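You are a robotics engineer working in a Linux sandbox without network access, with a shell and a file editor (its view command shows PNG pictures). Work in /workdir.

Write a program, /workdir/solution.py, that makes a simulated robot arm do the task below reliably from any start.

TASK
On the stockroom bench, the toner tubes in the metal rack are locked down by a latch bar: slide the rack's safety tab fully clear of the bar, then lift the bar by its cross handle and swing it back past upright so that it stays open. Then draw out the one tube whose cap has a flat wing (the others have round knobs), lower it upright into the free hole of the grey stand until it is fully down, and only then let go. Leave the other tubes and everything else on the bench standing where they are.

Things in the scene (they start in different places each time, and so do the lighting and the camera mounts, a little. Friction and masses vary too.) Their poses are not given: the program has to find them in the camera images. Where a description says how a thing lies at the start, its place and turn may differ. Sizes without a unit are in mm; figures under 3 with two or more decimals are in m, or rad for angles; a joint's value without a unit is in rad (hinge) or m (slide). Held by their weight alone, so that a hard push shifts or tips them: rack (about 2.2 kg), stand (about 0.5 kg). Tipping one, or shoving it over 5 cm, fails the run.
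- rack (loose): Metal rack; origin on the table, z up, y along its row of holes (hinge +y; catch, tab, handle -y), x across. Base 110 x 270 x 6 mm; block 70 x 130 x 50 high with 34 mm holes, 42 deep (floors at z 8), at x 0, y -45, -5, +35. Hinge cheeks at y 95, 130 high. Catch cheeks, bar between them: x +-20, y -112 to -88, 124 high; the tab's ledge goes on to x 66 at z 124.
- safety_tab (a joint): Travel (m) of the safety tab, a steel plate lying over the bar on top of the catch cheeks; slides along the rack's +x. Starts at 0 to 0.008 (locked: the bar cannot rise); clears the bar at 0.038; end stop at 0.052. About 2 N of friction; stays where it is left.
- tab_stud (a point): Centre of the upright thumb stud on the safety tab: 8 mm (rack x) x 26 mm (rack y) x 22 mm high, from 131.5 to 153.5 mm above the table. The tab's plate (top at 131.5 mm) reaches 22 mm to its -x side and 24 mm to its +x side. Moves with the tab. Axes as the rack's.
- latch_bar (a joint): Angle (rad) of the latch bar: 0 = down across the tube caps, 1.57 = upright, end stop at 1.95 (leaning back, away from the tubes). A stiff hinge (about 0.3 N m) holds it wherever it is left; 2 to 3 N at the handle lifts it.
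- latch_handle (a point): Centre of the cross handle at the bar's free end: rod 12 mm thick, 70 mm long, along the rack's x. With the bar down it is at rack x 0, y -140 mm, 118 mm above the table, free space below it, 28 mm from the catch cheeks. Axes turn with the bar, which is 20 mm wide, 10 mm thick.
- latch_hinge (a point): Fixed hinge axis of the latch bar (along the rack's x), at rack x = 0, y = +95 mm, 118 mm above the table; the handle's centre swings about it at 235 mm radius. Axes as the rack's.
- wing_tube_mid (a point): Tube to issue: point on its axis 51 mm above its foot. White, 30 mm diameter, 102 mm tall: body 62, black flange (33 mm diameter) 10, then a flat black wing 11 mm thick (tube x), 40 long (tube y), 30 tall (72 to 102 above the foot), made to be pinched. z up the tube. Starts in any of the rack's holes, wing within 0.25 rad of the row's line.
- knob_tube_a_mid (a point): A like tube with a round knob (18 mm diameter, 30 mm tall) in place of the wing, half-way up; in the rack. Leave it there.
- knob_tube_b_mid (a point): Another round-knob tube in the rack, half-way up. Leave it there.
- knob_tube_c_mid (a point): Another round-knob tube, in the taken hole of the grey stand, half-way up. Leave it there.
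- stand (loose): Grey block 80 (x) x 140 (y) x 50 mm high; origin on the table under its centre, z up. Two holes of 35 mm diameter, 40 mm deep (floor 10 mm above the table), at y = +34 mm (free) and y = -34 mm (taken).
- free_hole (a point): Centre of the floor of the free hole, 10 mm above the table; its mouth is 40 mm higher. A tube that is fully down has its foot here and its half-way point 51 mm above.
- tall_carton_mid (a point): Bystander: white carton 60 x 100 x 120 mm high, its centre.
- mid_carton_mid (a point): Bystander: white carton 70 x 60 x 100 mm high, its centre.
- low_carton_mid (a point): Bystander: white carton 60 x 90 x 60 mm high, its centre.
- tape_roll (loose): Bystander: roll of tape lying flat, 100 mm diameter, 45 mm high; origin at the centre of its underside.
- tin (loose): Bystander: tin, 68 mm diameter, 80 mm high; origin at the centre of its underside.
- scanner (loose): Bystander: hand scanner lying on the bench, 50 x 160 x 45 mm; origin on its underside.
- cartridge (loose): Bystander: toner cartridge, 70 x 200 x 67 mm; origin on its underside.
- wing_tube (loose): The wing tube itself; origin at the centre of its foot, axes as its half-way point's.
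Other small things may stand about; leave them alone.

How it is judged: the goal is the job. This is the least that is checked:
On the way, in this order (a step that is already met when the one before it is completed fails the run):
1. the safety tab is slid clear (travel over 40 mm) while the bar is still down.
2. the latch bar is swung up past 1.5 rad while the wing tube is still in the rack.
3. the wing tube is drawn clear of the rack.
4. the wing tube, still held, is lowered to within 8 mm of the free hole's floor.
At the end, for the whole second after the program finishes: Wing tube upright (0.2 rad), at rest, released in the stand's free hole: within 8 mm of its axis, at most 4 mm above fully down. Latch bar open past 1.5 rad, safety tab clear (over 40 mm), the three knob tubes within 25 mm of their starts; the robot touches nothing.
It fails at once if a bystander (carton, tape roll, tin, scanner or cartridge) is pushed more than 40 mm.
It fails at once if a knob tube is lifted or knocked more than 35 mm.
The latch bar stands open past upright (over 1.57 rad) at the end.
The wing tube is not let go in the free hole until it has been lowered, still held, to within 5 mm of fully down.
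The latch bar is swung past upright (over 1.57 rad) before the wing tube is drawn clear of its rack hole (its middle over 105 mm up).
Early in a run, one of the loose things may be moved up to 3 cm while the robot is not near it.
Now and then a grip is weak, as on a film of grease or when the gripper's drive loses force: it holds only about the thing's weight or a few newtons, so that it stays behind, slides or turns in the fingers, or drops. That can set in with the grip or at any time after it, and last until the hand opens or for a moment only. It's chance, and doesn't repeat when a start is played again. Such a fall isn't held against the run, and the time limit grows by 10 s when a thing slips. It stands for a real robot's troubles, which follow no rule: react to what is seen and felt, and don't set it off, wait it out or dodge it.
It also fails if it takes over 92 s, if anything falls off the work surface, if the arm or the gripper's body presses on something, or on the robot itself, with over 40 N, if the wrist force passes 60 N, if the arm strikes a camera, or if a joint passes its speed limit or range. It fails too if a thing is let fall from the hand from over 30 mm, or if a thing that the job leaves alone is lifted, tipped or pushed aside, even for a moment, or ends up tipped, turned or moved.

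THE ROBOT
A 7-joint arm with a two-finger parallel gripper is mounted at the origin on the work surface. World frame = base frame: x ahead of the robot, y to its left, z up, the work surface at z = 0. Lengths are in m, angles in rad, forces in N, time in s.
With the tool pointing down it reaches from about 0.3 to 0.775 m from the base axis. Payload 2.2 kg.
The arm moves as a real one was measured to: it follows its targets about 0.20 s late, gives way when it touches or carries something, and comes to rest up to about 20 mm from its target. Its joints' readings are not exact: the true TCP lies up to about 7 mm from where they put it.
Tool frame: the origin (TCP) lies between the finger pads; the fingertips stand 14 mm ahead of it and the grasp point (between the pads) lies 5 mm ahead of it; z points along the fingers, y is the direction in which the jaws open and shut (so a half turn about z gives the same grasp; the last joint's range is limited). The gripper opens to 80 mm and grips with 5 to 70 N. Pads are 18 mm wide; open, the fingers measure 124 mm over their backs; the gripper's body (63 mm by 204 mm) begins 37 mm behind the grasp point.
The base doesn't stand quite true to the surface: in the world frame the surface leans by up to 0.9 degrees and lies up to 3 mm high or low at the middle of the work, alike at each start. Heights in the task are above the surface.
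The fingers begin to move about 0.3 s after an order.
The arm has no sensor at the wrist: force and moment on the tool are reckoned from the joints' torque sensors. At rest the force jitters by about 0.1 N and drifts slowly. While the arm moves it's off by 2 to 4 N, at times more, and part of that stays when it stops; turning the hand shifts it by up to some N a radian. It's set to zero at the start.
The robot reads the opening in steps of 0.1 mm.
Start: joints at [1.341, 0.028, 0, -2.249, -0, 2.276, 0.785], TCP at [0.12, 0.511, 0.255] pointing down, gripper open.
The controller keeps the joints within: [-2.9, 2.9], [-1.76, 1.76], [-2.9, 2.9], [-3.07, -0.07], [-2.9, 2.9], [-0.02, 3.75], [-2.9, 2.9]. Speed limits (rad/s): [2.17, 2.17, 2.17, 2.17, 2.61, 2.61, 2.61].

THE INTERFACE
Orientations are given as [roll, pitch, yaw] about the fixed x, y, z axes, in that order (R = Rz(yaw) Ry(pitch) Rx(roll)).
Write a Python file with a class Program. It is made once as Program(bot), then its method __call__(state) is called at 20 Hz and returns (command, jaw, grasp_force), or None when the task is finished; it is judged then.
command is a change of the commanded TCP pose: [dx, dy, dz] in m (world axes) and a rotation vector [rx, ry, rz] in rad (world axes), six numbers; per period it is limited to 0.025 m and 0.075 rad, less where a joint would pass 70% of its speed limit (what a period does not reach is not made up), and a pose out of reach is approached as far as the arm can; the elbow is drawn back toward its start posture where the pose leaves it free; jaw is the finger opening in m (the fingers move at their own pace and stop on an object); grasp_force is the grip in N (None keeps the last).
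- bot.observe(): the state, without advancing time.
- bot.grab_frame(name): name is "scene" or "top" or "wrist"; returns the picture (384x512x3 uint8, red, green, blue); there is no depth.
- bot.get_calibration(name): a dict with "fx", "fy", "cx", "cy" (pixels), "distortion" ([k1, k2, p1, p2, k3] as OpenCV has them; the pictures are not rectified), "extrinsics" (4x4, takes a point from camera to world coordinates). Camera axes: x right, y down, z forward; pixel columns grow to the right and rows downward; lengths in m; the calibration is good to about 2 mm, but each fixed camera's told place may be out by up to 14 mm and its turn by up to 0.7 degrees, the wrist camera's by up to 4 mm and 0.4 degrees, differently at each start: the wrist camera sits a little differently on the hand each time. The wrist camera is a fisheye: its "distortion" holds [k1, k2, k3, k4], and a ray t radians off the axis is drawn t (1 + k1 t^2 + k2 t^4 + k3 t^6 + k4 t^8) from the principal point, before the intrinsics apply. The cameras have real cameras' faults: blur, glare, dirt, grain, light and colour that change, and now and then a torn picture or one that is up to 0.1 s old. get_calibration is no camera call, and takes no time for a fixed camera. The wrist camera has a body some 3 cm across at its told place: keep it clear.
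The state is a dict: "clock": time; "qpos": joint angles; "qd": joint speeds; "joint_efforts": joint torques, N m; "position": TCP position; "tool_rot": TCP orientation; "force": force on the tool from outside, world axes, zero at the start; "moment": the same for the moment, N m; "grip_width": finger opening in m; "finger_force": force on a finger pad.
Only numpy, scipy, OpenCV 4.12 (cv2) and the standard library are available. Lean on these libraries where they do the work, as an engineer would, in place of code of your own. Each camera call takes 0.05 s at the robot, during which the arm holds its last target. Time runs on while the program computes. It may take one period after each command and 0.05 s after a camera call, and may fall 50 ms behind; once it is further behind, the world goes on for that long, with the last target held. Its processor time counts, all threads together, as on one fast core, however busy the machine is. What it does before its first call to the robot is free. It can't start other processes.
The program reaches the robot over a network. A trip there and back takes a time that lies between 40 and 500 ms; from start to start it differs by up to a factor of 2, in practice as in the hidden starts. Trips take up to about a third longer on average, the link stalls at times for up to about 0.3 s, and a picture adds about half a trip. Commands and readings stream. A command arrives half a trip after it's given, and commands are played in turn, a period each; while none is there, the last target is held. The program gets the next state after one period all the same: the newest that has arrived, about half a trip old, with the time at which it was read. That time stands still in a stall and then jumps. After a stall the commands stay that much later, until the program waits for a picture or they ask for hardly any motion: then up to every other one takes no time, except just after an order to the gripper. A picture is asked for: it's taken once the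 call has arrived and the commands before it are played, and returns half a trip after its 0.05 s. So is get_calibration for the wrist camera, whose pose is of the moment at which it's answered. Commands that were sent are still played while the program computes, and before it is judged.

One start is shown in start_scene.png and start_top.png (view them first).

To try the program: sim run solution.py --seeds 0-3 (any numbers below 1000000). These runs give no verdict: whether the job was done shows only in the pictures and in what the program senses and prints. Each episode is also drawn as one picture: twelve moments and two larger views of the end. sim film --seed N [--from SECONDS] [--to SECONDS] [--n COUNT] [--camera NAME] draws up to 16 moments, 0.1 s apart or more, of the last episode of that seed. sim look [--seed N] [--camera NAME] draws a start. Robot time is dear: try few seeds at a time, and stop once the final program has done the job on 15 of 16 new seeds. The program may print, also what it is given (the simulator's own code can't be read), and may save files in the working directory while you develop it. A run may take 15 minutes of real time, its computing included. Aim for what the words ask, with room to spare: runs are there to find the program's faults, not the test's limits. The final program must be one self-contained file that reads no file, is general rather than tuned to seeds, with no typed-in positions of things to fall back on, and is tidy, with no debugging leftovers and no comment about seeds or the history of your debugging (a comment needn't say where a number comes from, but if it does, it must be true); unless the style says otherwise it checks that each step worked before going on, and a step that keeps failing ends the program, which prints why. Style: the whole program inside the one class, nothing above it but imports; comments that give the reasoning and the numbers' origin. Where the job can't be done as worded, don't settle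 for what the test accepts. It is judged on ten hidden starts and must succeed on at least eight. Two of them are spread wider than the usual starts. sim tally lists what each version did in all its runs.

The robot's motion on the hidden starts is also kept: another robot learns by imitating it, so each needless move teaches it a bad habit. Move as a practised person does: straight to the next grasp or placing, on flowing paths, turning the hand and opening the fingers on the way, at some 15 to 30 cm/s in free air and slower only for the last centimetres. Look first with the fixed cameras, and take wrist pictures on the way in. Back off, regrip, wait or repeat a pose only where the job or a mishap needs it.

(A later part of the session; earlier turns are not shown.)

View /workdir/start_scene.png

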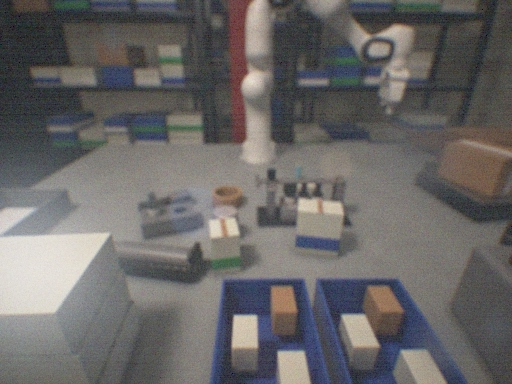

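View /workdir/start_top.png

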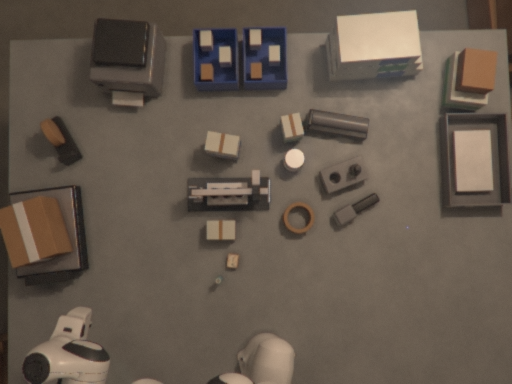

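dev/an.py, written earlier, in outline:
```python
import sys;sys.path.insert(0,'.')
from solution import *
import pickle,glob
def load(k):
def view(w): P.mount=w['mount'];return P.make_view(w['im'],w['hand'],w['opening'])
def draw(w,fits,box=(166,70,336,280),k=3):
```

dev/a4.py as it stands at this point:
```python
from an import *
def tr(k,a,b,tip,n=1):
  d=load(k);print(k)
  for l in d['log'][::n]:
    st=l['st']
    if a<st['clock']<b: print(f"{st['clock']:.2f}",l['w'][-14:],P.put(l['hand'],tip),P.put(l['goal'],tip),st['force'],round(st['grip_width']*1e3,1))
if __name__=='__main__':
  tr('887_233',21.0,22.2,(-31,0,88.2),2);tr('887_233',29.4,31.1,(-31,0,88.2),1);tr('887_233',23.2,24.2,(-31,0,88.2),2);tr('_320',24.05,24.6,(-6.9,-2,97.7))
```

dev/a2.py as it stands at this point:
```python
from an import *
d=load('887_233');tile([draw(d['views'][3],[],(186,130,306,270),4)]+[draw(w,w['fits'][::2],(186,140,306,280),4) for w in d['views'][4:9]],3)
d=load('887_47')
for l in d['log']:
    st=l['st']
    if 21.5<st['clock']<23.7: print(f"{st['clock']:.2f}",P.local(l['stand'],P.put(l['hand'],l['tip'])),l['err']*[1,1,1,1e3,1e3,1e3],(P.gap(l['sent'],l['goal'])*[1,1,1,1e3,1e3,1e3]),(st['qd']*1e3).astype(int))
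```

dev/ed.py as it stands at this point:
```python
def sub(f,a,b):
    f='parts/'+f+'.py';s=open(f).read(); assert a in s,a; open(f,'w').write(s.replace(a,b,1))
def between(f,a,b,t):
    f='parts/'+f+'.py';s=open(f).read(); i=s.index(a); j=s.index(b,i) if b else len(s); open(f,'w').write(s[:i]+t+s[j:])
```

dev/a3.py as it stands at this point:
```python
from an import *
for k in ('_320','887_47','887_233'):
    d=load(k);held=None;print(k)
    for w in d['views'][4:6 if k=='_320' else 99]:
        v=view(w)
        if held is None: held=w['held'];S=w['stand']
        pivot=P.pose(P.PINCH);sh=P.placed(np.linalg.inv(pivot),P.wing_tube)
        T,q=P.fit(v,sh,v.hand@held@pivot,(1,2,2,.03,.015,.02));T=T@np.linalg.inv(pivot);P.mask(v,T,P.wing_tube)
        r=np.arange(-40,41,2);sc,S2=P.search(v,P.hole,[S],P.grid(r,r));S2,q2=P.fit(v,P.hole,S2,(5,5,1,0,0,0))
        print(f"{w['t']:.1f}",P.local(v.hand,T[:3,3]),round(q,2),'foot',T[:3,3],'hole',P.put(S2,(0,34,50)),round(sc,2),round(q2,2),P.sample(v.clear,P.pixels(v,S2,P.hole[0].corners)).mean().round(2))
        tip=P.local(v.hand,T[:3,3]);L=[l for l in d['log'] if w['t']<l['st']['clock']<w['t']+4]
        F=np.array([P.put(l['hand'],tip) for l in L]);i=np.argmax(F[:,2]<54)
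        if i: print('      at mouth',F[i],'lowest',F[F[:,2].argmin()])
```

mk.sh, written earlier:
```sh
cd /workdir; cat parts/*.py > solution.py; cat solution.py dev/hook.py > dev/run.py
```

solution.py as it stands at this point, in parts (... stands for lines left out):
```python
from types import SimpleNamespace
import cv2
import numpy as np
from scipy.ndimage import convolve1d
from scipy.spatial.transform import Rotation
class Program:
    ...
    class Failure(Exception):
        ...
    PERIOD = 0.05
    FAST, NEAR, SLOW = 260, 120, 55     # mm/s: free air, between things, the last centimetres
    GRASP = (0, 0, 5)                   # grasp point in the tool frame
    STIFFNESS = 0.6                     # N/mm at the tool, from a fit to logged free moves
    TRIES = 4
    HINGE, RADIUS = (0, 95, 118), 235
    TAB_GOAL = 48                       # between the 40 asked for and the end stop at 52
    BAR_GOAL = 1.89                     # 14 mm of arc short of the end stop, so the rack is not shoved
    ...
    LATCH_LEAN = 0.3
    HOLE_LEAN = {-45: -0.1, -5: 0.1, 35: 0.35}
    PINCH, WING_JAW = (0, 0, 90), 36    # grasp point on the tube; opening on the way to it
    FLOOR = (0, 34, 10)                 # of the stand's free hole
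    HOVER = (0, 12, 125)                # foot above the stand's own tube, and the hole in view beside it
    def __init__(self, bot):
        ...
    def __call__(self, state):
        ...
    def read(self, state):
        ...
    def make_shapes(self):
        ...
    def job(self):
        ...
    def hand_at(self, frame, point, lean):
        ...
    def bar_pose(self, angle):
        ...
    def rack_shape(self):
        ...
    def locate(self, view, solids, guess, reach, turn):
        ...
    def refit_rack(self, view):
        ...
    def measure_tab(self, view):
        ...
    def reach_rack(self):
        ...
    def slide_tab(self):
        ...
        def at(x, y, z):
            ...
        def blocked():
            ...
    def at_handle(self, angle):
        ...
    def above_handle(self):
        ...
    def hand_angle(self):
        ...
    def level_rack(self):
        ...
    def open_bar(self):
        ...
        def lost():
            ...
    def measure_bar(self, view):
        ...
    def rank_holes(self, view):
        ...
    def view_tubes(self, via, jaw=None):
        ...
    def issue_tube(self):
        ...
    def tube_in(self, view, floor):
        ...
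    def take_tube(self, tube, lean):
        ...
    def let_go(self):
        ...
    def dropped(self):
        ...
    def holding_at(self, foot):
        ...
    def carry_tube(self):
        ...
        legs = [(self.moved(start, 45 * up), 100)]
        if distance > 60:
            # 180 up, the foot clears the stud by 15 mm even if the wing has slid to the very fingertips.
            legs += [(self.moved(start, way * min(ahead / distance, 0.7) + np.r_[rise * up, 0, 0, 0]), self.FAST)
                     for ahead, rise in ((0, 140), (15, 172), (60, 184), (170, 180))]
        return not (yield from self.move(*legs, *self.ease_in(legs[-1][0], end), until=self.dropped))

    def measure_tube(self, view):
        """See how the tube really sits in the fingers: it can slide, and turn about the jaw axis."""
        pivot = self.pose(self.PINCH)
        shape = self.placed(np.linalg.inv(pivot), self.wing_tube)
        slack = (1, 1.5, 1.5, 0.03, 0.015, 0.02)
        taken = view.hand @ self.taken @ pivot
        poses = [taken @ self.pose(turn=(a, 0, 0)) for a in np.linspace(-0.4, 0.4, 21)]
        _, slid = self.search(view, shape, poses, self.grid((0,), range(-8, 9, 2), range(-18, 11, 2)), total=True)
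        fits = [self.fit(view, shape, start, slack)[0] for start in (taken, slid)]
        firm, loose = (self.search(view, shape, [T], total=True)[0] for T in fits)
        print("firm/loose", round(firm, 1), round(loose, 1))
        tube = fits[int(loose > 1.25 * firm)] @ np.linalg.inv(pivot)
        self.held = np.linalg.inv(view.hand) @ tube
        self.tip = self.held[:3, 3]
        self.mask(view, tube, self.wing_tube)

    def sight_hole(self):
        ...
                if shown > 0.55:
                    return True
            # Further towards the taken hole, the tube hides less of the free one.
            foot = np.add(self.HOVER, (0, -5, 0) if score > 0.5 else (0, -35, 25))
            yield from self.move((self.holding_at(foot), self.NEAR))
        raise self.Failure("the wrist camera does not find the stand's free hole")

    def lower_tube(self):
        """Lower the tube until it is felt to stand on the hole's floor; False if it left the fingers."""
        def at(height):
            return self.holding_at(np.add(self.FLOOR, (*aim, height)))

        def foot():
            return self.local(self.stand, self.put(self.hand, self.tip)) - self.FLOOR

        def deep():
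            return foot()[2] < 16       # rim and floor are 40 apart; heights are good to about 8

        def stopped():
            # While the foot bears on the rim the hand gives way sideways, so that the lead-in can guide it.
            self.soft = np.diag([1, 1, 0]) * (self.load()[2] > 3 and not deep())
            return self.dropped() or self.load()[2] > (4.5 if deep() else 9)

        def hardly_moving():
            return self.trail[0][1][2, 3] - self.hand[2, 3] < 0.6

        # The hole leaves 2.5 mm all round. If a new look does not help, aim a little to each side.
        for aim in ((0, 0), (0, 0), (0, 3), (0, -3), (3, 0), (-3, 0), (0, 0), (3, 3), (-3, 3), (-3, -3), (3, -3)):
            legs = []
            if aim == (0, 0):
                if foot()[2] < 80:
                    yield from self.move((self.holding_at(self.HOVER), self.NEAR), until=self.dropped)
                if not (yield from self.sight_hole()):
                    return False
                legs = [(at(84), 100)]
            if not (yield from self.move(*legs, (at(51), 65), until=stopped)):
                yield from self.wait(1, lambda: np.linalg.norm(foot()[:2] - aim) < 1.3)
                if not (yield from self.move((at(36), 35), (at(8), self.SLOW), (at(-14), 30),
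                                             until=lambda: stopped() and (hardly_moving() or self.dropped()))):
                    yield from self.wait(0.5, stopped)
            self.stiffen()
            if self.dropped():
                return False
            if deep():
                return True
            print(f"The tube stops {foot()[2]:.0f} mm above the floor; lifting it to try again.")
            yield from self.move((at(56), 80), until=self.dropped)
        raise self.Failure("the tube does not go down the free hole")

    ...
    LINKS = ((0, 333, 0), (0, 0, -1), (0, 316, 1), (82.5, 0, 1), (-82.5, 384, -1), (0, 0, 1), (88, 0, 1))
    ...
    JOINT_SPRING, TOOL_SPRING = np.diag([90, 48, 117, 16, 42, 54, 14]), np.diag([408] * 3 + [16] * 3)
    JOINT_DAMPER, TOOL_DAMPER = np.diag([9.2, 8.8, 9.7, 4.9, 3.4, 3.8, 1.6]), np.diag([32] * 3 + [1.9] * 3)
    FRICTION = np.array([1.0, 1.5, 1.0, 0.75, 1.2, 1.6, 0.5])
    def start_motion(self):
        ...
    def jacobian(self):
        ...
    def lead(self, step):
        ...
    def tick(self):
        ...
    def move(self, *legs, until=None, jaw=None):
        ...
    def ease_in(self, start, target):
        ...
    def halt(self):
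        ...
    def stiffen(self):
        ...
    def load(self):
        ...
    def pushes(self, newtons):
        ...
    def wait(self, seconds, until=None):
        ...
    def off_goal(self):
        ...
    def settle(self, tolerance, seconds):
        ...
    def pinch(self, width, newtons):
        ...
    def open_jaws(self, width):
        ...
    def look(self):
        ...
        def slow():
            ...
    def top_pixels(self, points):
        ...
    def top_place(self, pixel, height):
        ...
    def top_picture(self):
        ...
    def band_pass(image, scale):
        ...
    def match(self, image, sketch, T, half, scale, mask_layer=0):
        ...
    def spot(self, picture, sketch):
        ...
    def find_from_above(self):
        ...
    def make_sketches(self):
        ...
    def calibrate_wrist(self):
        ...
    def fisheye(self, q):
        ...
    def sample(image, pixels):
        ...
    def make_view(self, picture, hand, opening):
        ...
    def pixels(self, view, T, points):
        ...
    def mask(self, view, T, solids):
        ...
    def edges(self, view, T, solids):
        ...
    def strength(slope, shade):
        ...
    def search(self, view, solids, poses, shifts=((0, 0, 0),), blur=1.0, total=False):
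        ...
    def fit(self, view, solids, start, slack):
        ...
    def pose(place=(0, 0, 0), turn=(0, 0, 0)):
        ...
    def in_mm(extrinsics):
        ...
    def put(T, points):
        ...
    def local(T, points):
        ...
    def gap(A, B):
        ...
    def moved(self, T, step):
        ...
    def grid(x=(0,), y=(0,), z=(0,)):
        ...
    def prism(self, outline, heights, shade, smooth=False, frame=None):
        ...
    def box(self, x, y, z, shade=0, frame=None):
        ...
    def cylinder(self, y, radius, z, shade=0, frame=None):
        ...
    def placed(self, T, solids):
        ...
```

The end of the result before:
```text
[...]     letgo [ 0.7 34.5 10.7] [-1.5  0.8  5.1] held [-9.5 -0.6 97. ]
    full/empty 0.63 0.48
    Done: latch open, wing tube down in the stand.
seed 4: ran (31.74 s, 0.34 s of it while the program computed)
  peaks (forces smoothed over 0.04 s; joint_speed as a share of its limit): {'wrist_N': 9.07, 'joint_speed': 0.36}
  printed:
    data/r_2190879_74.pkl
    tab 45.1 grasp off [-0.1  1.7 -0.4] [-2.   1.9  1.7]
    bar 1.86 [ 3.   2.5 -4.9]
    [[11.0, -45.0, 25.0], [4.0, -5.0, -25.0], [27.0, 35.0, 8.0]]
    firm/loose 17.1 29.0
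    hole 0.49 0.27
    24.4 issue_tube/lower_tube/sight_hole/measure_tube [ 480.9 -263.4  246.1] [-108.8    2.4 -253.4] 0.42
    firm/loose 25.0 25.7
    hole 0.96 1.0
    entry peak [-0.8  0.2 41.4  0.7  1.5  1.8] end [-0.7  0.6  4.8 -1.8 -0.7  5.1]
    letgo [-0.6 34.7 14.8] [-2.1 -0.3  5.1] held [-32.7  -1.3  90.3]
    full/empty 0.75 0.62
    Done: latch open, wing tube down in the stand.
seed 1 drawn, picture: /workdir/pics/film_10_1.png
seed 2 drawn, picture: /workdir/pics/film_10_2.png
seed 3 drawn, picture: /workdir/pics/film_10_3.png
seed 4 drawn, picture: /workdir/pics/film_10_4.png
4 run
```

```bash
cd /workdir; cat > dev/a2.py <<'E'
from an import *
from a4 import tr
I=[]
for k in ('862_47','879_74','878_353'):
    d=load(k);I+=[draw(d['views'][3],[],(186,130,306,270),4)]+[draw(w,w['fits'],(186,140,306,280),4) for w in d['views'][4:9]]
    for w in d['views'][4:-1]: print(k,w['t'],P.put(w['fits'][-1][1],(0,34,50)),P.local(w['hand'],P.put(w['fits'][0][1],(0,0,-90))),P.local(w['hand'],P.put(w['fits'][1][1],(0,0,-90))),w['held'][:3,3],P.put(w['stand'],(0,34,50)))
tile(I,4)
tr('862_47',21.6,25.6,(-31,-2,91),3)
E
python3 dev/a2.py
```

View /workdir/m.png

```text
862_47 21.75 [ 573.6 -214.8   50.9] [-31.   -1.3  92.4] [-12.6   0.7 102. ] [-30.6   0.   90.5] [ 578.1 -209.9   50. ]
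862_47 27.2667 [ 574.1 -214.1   48.2] [-30.6  -2.1  91.3] [-28.6   0.4  98.3] [-31.   -1.3  92.4] [ 573.6 -214.8   50.9]
879_74 22.875 [ 493.2 -223.6  260. ] [-30.1  -1.7  90.5] [-12.8   1.5 104.8] [-31.5   0.   90. ] [ 494.6 -213.7   50. ]
879_74 24.35 [ 497.8 -220.3   48.6] [-32.7  -1.3  90.3] [-16.8   1.3  97.9] [-12.8   1.5 104.8] [ 494.6 -213.7   50. ]
878_353 22.3917 [ 631.  -221.2   51.3] [-9.5 -0.6 97. ] [-9.7 -0.6 97.6] [-9.   0.  95.3] [ 632.2 -224.1   50. ]
862_47
21.75 ower_tube/move [ 574.4 -230.9  122.3] [ 571.7 -231.2  124.3] [ 0.9  0.9 -2.3] 10.9
21.90 ower_tube/move [ 573.7 -232.5  122.3] [ 571.8 -229.5  121.2] [-0.2  0.6 -1.4] 10.9
22.05 ower_tube/move [ 575.2 -233.2  122.3] [ 572.2 -223.8  111.3] [ 0.9  0.1 -2.8] 10.9
22.20 ower_tube/move [ 575.5 -230.7  118.5] [ 572.6 -217.7   99. ] [ 0.6 -1.7 -2.8] 10.9
22.35 ower_tube/move [ 573.6 -225.9  109.2] [ 572.7 -215.3   88.2] [ 0.5  0.5 -1.3] 10.9
22.50 ower_tube/move [ 572.2 -218.8   98.3] [ 572.7 -215.1   78.4] [-0.1  0.5 -0.9] 10.9
22.65 ower_tube/move [ 571.2 -213.1   89.9] [ 572.7 -215.1   69.2] [ 0.5  1.3 -1.8] 10.9
22.80 ower_tube/move [ 570.3 -212.3   82.4] [ 572.7 -215.1   64.1] [ 0.5  1.3 -1.5] 10.9
22.95 ower_tube/move [ 569.8 -214.4   73.9] [ 572.7 -215.1   63.2] [ 0.9  2.2 -0.9] 10.9
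23.10 ower_tube/wait [ 569.8 -215.4   67.1] [ 572.7 -215.1   63.2] [ 0.5  1.5 -1.6] 10.9
23.25 ower_tube/wait [ 570.8 -214.4   64.7] [ 572.7 -215.1   63.2] [ 2.  -0.  -2.7] 10.9
23.40 ower_tube/wait [ 571.9 -213.2   64.8] [ 572.7 -215.1   63.2] [ 0.9 -0.2 -2.6] 10.9
23.55 ower_tube/wait [ 572.  -213.3   65. ] [ 572.7 -215.1   63.2] [ 1.1  1.2 -2.5] 10.9
23.70 ower_tube/wait [ 571.8 -213.9   65.2] [ 572.7 -215.1   63.2] [ 2.2  0.8 -2.6] 10.9
23.85 ower_tube/wait [ 571.8 -213.9   65.2] [ 572.7 -215.1   63.2] [ 2.2 -0.3 -2.4] 10.9
24.00 ower_tube/move [ 571.9 -213.3   64.8] [ 572.7 -215.1   63.2] [ 1.4  1.  -3.1] 10.9
24.15 ower_tube/move [ 571.9 -212.8   64.4] [ 572.7 -215.1   62. ] [ 0.   0.4 -2.9] 10.9
24.30 ower_tube/move [ 571.4 -213.1   63.9] [ 572.7 -215.1   58. ] [-0.2  0.6 -2.4] 10.9
24.45 ower_tube/move [ 571.7 -214.4   62.4] [ 572.7 -215.1   52.7] [-0.4  0.3 -2.3] 10.9
24.60 ower_tube/move [ 572.1 -215.1   58.8] [ 572.7 -215.1   46.5] [ 1.7  0.2 -2.4] 10.9
24.75 ower_tube/move [ 572.2 -215.    53.7] [ 572.7 -215.1   38.8] [0.5 1.5 4.7] 10.9
24.90 ower_tube/move [ 573.  -214.8   49.8] [ 572.7 -215.1   30.6] [ 1.   1.5 11.6] 10.9
25.05 ower_tube/move [ 574.  -214.8   49.5] [ 572.7 -215.1   22.8] [-0.   1.2  6. ] 10.7
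25.20 ower_tube/move [ 574.6 -214.4   49.1] [ 574.4 -214.6   49.7] [-1.2  2.2 12. ] 10.9
25.35 ower_tube/move [ 575.2 -214.4   49.3] [ 573.9 -214.7   54.6] [ 1.1  2.2 -2.3] 10.7
25.50 ower_tube/move [ 575.2 -214.5   49.6] [ 573.1 -215.    63.6] [ 1.2  1.9 -2.9] 10.7
```

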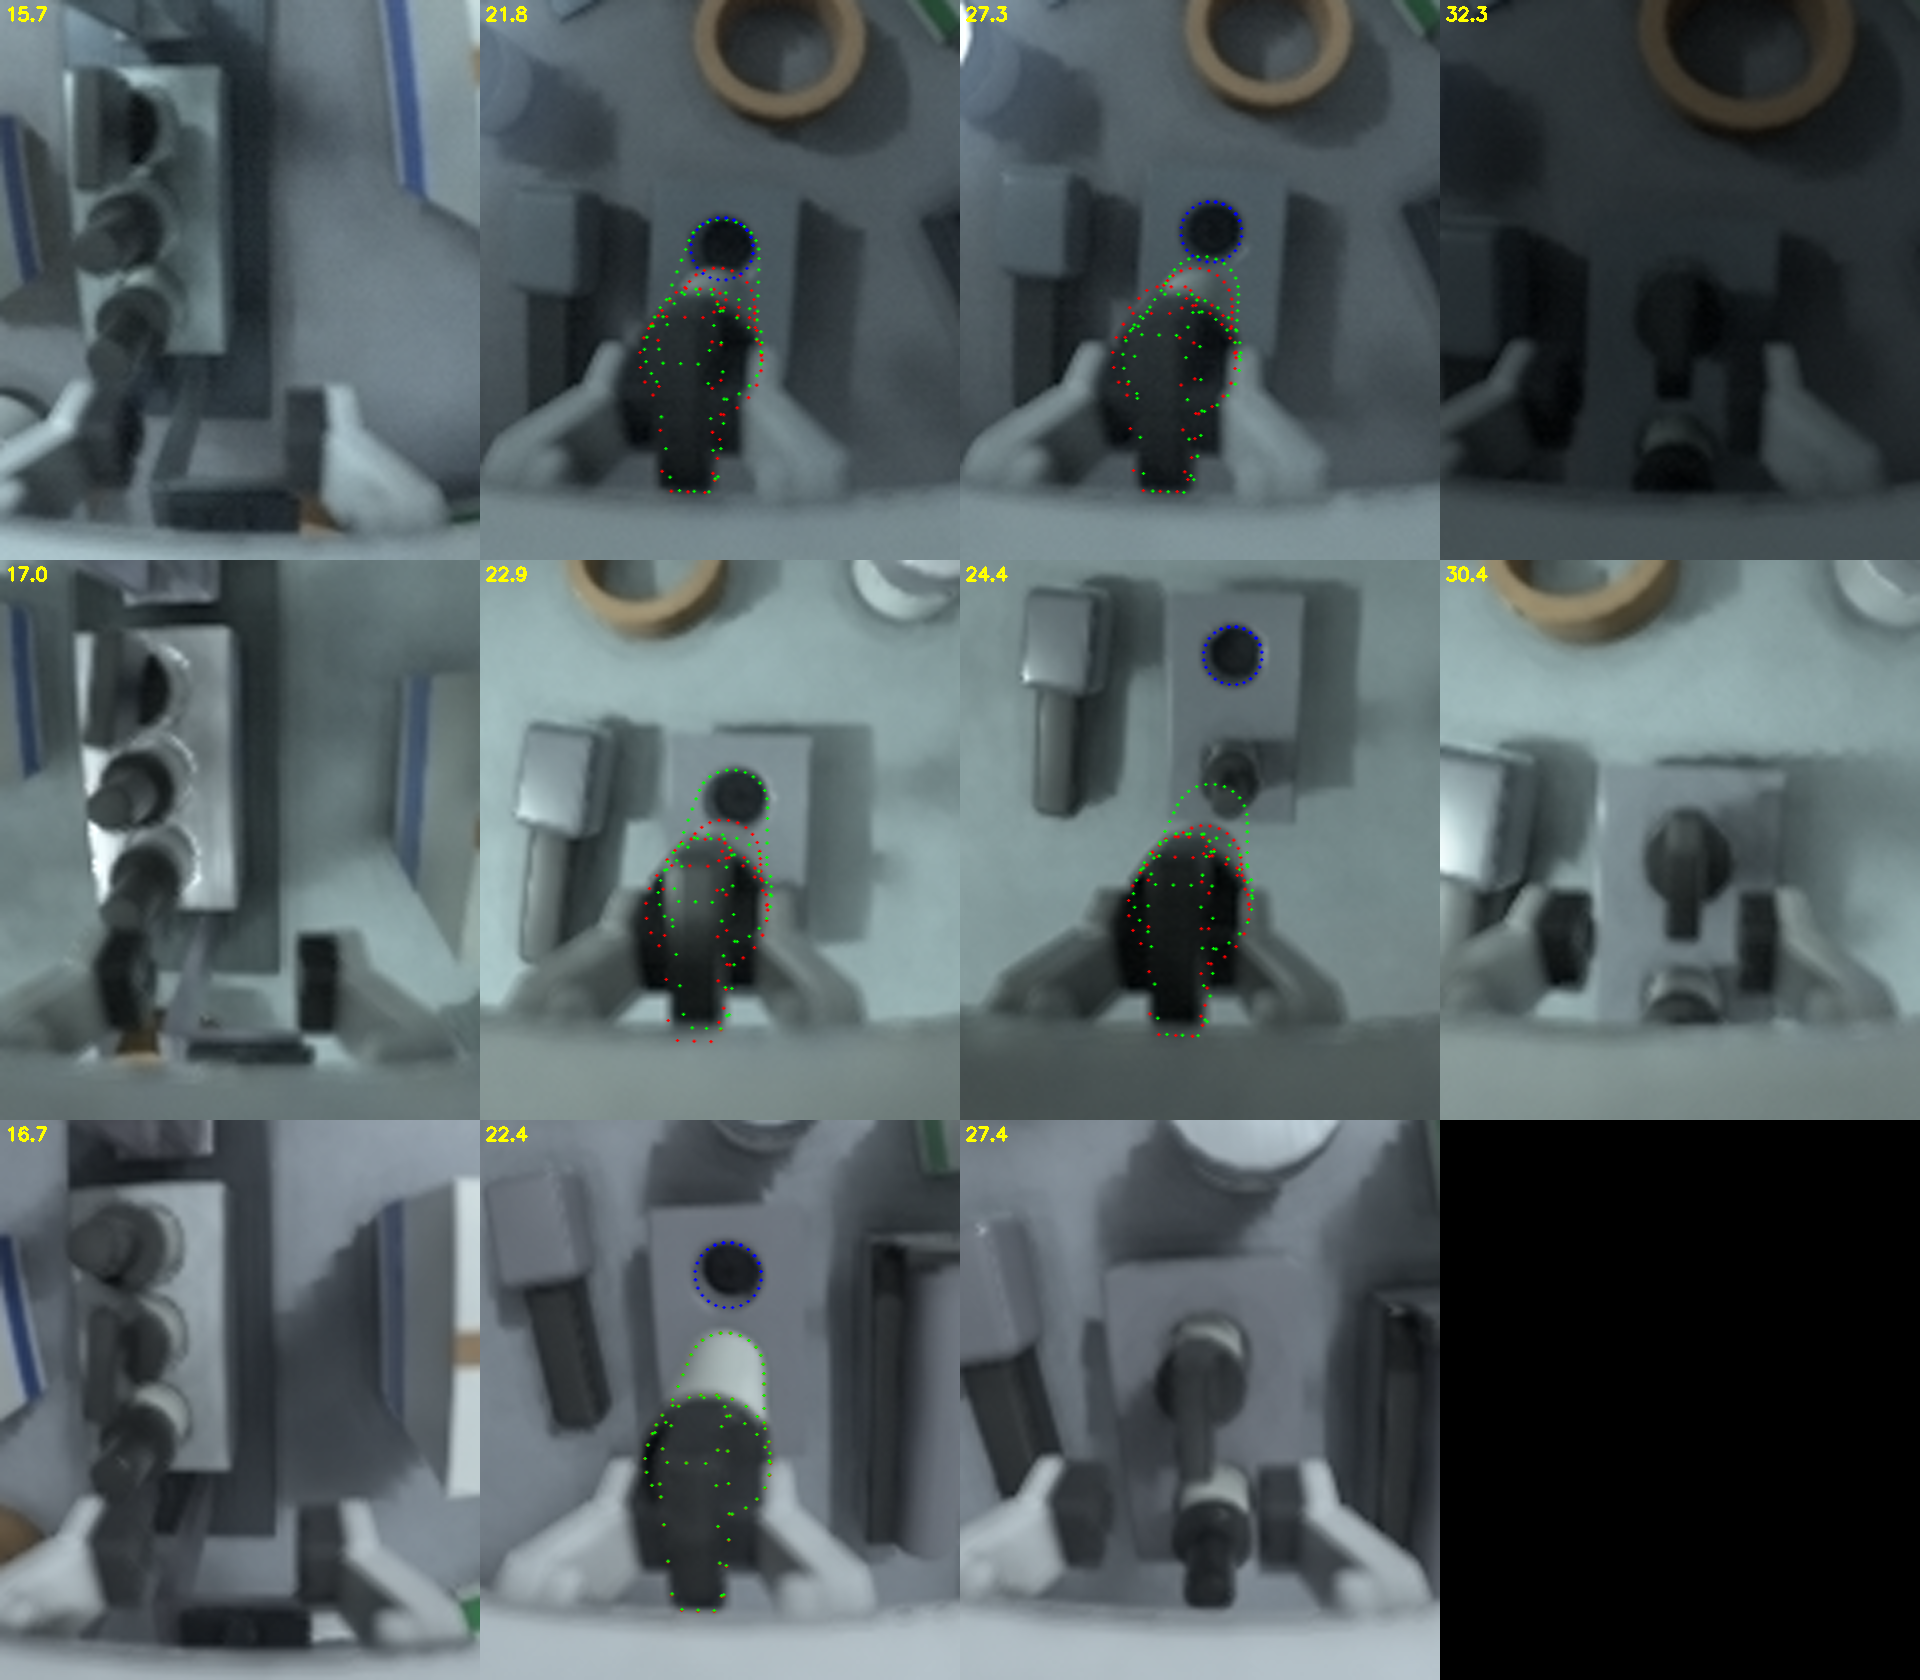

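```bash
cd /workdir; PYTHONPATH=dev python3 - <<'E'
from ed import *
j='1_job'
between(j,"    def measure_tube","    def lower_tube",'''    def measure_tube(self, view, stand):
        """See how the tube really sits in the fingers: it can slide, and turn about the jaw axis."""
        pivot = self.pose(self.PINCH)
        shape = self.placed(np.linalg.inv(pivot), self.wing_tube)
        taken = view.hand @ self.taken @ pivot
        firm, _ = self.fit(view, shape, taken, (0.7, 1.2, 1.2, 0.015, 0.008, 0.02))
        # The hole's rim looks much like the foot's, so it is left out when testing for a slip.
        rest = SimpleNamespace(**{**vars(view), "clear": view.clear.copy()})
        self.mask(rest, stand, [self.cylinder(self.FLOOR[1], 21, (50, 51))])
        poses = [firm @ self.pose(turn=(a, 0, 0)) for a in np.linspace(-0.4, 0.4, 21)]
        _, loose = self.search(rest, shape, poses, self.grid((0,), range(-8, 9, 2), range(-18, 11, 2)), total=True)
        loose, _ = self.fit(rest, shape, loose, (0.5, 1.5, 1.5, 0.03, 0.005, 0.02))
        for_firm, for_loose = (self.search(rest, shape, [T], total=True)[0] for T in (firm, loose))
        print("firm/loose", round(for_firm, 1), round(for_loose, 1))
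        tube = (loose if for_loose > 1.3 * for_firm + 3 else firm) @ np.linalg.inv(pivot)
        self.held = np.linalg.inv(view.hand) @ tube
        self.tip = self.held[:3, 3]

    def find_hole(self, view):
        """Score, stand pose and share in view of the best match for the free hole beside the held tube.

        Only the rim is fitted: in some lights the grey block hardly shows against the bench.
        """
        view = SimpleNamespace(**{**vars(view), "clear": view.clear.copy()})
        self.mask(view, view.hand @ self.held, self.wing_tube)
        span = np.arange(-45, 46, 1.5)
        score, stand = self.search(view, self.hole, [self.stand], self.grid(span, span))
        stand, _ = self.fit(view, self.hole, stand, (5, 5, 2, 0, 0, 0))
        return score, stand, self.sample(view.clear, self.pixels(view, stand, self.hole[0].corners)).mean()

    def sight_hole(self):
        """Fix the foot and the hole in one picture, so that the camera's errors cancel between them."""
        for _ in range(self.TRIES):
            view = yield from self.look()
            if self.dropped():
                return False
            self.measure_tube(view, self.find_hole(view)[1])
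            score, stand, shown = self.find_hole(view)
            print("hole", round(score, 2), round(shown, 2))
            if score > 0.5:
                self.stand = stand
                if shown > 0.55:
                    return True
            # Further towards the taken hole, the tube hides less of the free one.
            foot = np.add(self.HOVER, (0, -5, 0) if score > 0.5 else (0, -35, 25))
            yield from self.move((self.holding_at(foot), self.NEAR))
        raise self.Failure("the wrist camera does not find the stand's free hole")

''')
E
sh mk.sh; cat dev/run.py > dev/exp.py; cat >> dev/exp.py <<'E'
B2=Program
class Program(B2):
    def lower_tube(s):
        yield from s.sight_hole()
        foot=lambda:s.local(s.stand,s.put(s.hand,s.tip))-s.FLOOR
        for aim in [(0,0),(0,2),(0,-2),(2,0),(-2,0),(0,4),(0,-4),(4,0),(-4,0),(0,6.5),(0,-6.5),(0,12)]:
            at=lambda h:s.holding_at(np.add(s.FLOOR,(*aim,h)))
            yield from s.move((at(54),70))
            yield from s.wait(.5)
            R=[]
            def u():
                R.append(np.r_[foot(),s.stand[:3,:3].T@(s.force-s.tare)]);return s.load()[2]>7 or foot()[2]<30
            yield from s.move((at(12),25),until=u)
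            R=np.array(R);c=R[R[:,5]>3]
            print(aim,'at44',R[np.argmin(abs(R[:,2]-44)),:3],'first',c[0] if len(c) else None,'end',R[-1])
            yield from s.move((s.moved(s.goal,(0,0,54-foot()[2])),80))
        return (yield from super().lower_tube())
E
sim run dev/exp.py --seeds 4-5
cat > dev/a3.py <<'E'
from an import *
for i in range(len(glob.glob('data/r_*'))):
    d=load(i)
    for w in d['views'][1:4]:
        sol,T,*_=w['fits'][-1];T,q=P.fit(view(w),sol,T,(9,9,9,.1,.1,.1));print(T[:3,3].round(),(Rotation.from_matrix(T[:3,:3]).as_euler('xyz')*1000).round(),round(q,2),end=' | ')
    print()
E
python3 dev/a3.py
```

```text
seed 4: ran (68.17 s, 0.53 s of it while the program computed)
  peaks (forces smoothed over 0.04 s; joint_speed as a share of its limit): {'wrist_N': 12.96, 'joint_speed': 0.36}
  printed:
    data/r_2198338_74.pkl
    tab 45.0 grasp off [-0.3  1.7  0.3] [-3.9 -1.4  1.9]
    bar 1.85 [ 4.6  4.3 -4.7]
    [[0.0, -45.0, 0.0], [2.0, -5.0, 17.0], [17.0, 35.0, 0.0]]
    firm/loose 13.0 21.0
    hole 0.86 0.58
    (0, 0) at44 [-1.3 -0.9 44.6] first [-0.6 -0.2 41.1  0.9 -0.2  5.3] end [ 0.9  0.5 40.9 -2.7 -1.7  8.3]
    (0, 2) at44 [-2.   2.5 44.3] first [-1.4  2.2 40.9 -1.5 -1.5  3.3] end [-0.1  2.  40.7 -1.5 -2.1  7.5]
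    (0, -2) at44 [-0.3 -2.1 43.9] first [-0.2 -2.2 41.3 -2.8 -1.2  6.5] end [ 1.  -2.2 41.1 -3.3 -1.3  8.7]
    (2, 0) at44 [ 1.  -0.5 43.8] first [ 1.1 -0.5 41.2 -1.   0.2  5.6] end [ 2.1 -0.4 41.  -2.   0.1  7.7]
    (-2, 0) at44 [-3.8  0.  44. ] first [-3.7 -0.4 41.3  0.8  0.1  8.9] end [-2.3 -1.4 41.  -2.2  0.9  8.6]
    (0, 4) at44 [-1.  3. 44.] first [-0.4  3.1 40.8 -0.5 -0.8  4.6] end [ 0.8  3.2 40.6 -1.8 -1.6  7.8]
    (0, -4) at44 [-1.  -3.8 44.3] first [-0.6 -4.4 41.4  0.8  0.   3.3] end [ 0.  -4.8 41.3 -1.8  0.6  8.1]
    (4, 0) at44 [ 4.3 -1.2 44.2] first [ 4.7 -0.9 41.2 -2.5 -1.1  3.6] end [ 5.1 -1.  41.2 -4.1 -1.3  7.9]
    (-4, 0) at44 [-5.3 -0.7 43.6] first [-5.  -1.2 41.4 -0.9  0.3  6. ] end [-4.2 -1.7 41.3 -0.8  0.1  8.8]
    (0, 6.5) at44 [ 0.4  5.4 44. ] first [ 0.6  5.4 40.2 -0.1  0.2  6.9] end [ 2.   6.7 35.7 -0.2 -1.4  9.5]
    (0, -6.5) at44 [ 0.7 -6.8 43.8] first [ 0.4 -7.1 41.5 -0.4 -0.4  5.9] end [ 0.8 -7.5 41.5 -2.   0.3  9. ]
    (0, 12) at44 [-0.7 11.  43.4] first [-0.3 11.  37.3 -0.4  0.7  7.7] end [ 0.6 11.  29.5 -0.4  0.3  1.8]
    61.5 issue_tube/lower_tube/lower_tube/sight_hole/measure_tube [ 488.7 -240.9  212. ] [  74.8    1.4 -229.6] 0.4
    firm/loose 14.5 20.3
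    hole 0.97 1.0
    entry peak [ 0.3  0.4 39.   0.6 -0.6  8.5] end [-0.3  0.8  3.7 -1.3  2.1  5. ]
    letgo [-0.2 34.8 13.6] [-0.5  2.5  4.8] held [-30.6  -0.6  90.4]
    full/empty 0.69 0.73
    Done: latch open, wing tube down in the stand.
seed 5: ran (67.86 s, 0.6 s of it while the program computed)
  peaks (forces smoothed over 0.04 s; joint_speed as a share of its limit): {'wrist_N': 9.92, 'joint_speed': 0.36}
  printed:
    data/r_2198375_187.pkl
    tab 45.2 grasp off [-0.4  1.2  0.1] [ 0.  -0.5  1. ]
    bar 1.87 [ 2.5  3.3 -3.5]
    [[22.0, -45.0, -25.0], [-2.0, -5.0, -25.0], [3.0, 35.0, 0.0]]
    firm/loose 40.5 39.7
    hole 0.94 1.0
    (0, 0) at44 [-0.7  0.  43.6] first None end [-0.3  0.  29.7 -0.4  0.1  0.8]
    (0, 2) at44 [-2.   1.9 43.2] first None end [-0.7  2.  29.4 -1.   0.3  1.1]
    (0, -2) at44 [-1.1 -1.9 43.4] first [-0.7 -1.9 39.6 -2.1  0.5  8.7] end [ 0.7 -2.  39.6 -3.1 -0.7  7.9]
    (2, 0) at44 [ 1.5 -0.3 44.5] first [ 1.9 -0.2 39.5 -0.1  1.2  8. ] end [ 2.7 -0.2 39.4 -1.8  1.3  8.5]
    (-2, 0) at44 [-3.1  0.2 44.5] first None end [-2.1 -0.  29.2  0.4  1.  -0.3]
    (0, 4) at44 [-0.4  3.7 44.4] first None end [ 0.6  3.8 29.7 -0.5 -1.6  1.6]
    (0, -4) at44 [-1.3 -3.6 43.7] first [-1.3 -3.6 43.7 -2.5  1.9  5.1] end [ 0.2 -3.8 43.4 -4.   0.1  8.1]
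    (4, 0) at44 [ 5.2 -0.6 43.5] first [ 4.6 -0.6 43.4 -1.8  0.3  9.3] end [ 5.9 -0.6 43.3 -1.5 -1.5  7.9]
    (-4, 0) at44 [-4.6  0.7 44.1] first [-4.2  0.9 39.  -0.8 -1.1  5.3] end [-3.4  1.  29.9  0.  -1.   3.4]
    (0, 6.5) at44 [ 0.3  5.7 43.5] first [ 0.2  5.9 38.5 -2.6 -1.1  5.4] end [ 0.4  5.8 38.4 -4.1 -1.4  7.7]
    (0, -6.5) at44 [-0.7 -5.8 44.1] first [-0.2 -5.9 43.8 -0.8 -0.1  3.3] end [ 1.1 -6.1 43.6 -2.6  1.1  8.4]
    (0, 12) at44 [-2.1 10.9 44.1] first [-1.4 10.9 42.7 -2.  -1.   5.5] end [-0.7 10.9 42.6 -3.5 -0.7  8.1]
    firm/loose 41.4 40.6
    hole 0.94 1.0
    entry peak [ 0.5  0.3 48.  -1.  -0.   2. ] end [-0.4  0.5  3.  -2.3  3.   6.1]
    letgo [-0.4 34.5 13. ] [-1.4  3.6  6.3] held [ 8.5 -0.9 96.6]
    full/empty 0.63 0.45
    Done: latch open, wing tube down in the stand.
seed 4 drawn, picture: /workdir/pics/film_12_4.png
seed 5 drawn, picture: /workdir/pics/film_12_5.png
2 run
[479. 153.   1.] [ -41.  -15. -354.] 0.72 | [479. 156.  -1.] [ -32.   -6. -344.] 0.71 | [513. 245. 118.] [-178.   67. -286.] 0.54 | 
[554. 233.  -1.] [ -35.   -7. -311.] 0.7 | [554. 233.  -1.] [ -28.   -8. -298.] 0.66 | [556. 237.   0.] [ -10.  -27. -302.] 0.59 | 
[497. 110.  -2.] [-27.  -1. 298.] 0.71 | [498. 110.  -4.] [-27.   0. 295.] 0.75 | [500. 113.   1.] [-32. -19. 293.] 0.61 | 
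[554. 234.  -2.] [ -35.  -10. -310.] 0.69 | [554. 234.  -1.] [ -26.   -9. -303.] 0.7 | [556. 238.   1.] [  -9.  -25. -305.] 0.63 | 
[498. 108.  -1.] [-34.  -2. 299.] 0.72 | [499. 109.  -2.] [-36.  -4. 300.] 0.72 | [499. 113.   1.] [-26. -15. 291.] 0.63 | 
[539.  87.  -1.] [-48.  14.  41.] 0.74 | [540.  90.  -3.] [-40.  15.  33.] 0.74 | [541.  92.  -0.] [-38.  -5.  49.] 0.66 | 
[561. 152.  -2.] [ -31.   -7. -311.] 0.8 | [561. 152.  -2.] [ -35.   -7. -307.] 0.81 | [563. 155.   0.] [ -22.  -22. -304.] 0.68 | 
[561. 152.  -2.] [ -30.   -8. -313.] 0.78 | [561. 150.  -2.] [ -36.   -4. -308.] 0.81 | [563. 154.   0.] [ -23.  -19. -301.] 0.67 | 
[519. 276.  -3.] [ -25.  -14. -170.] 0.77 | [519. 273.  -2.] [ -26.  -13. -166.] 0.72 | [520. 278.  -1.] [ -17.  -26. -171.] 0.71 |
```

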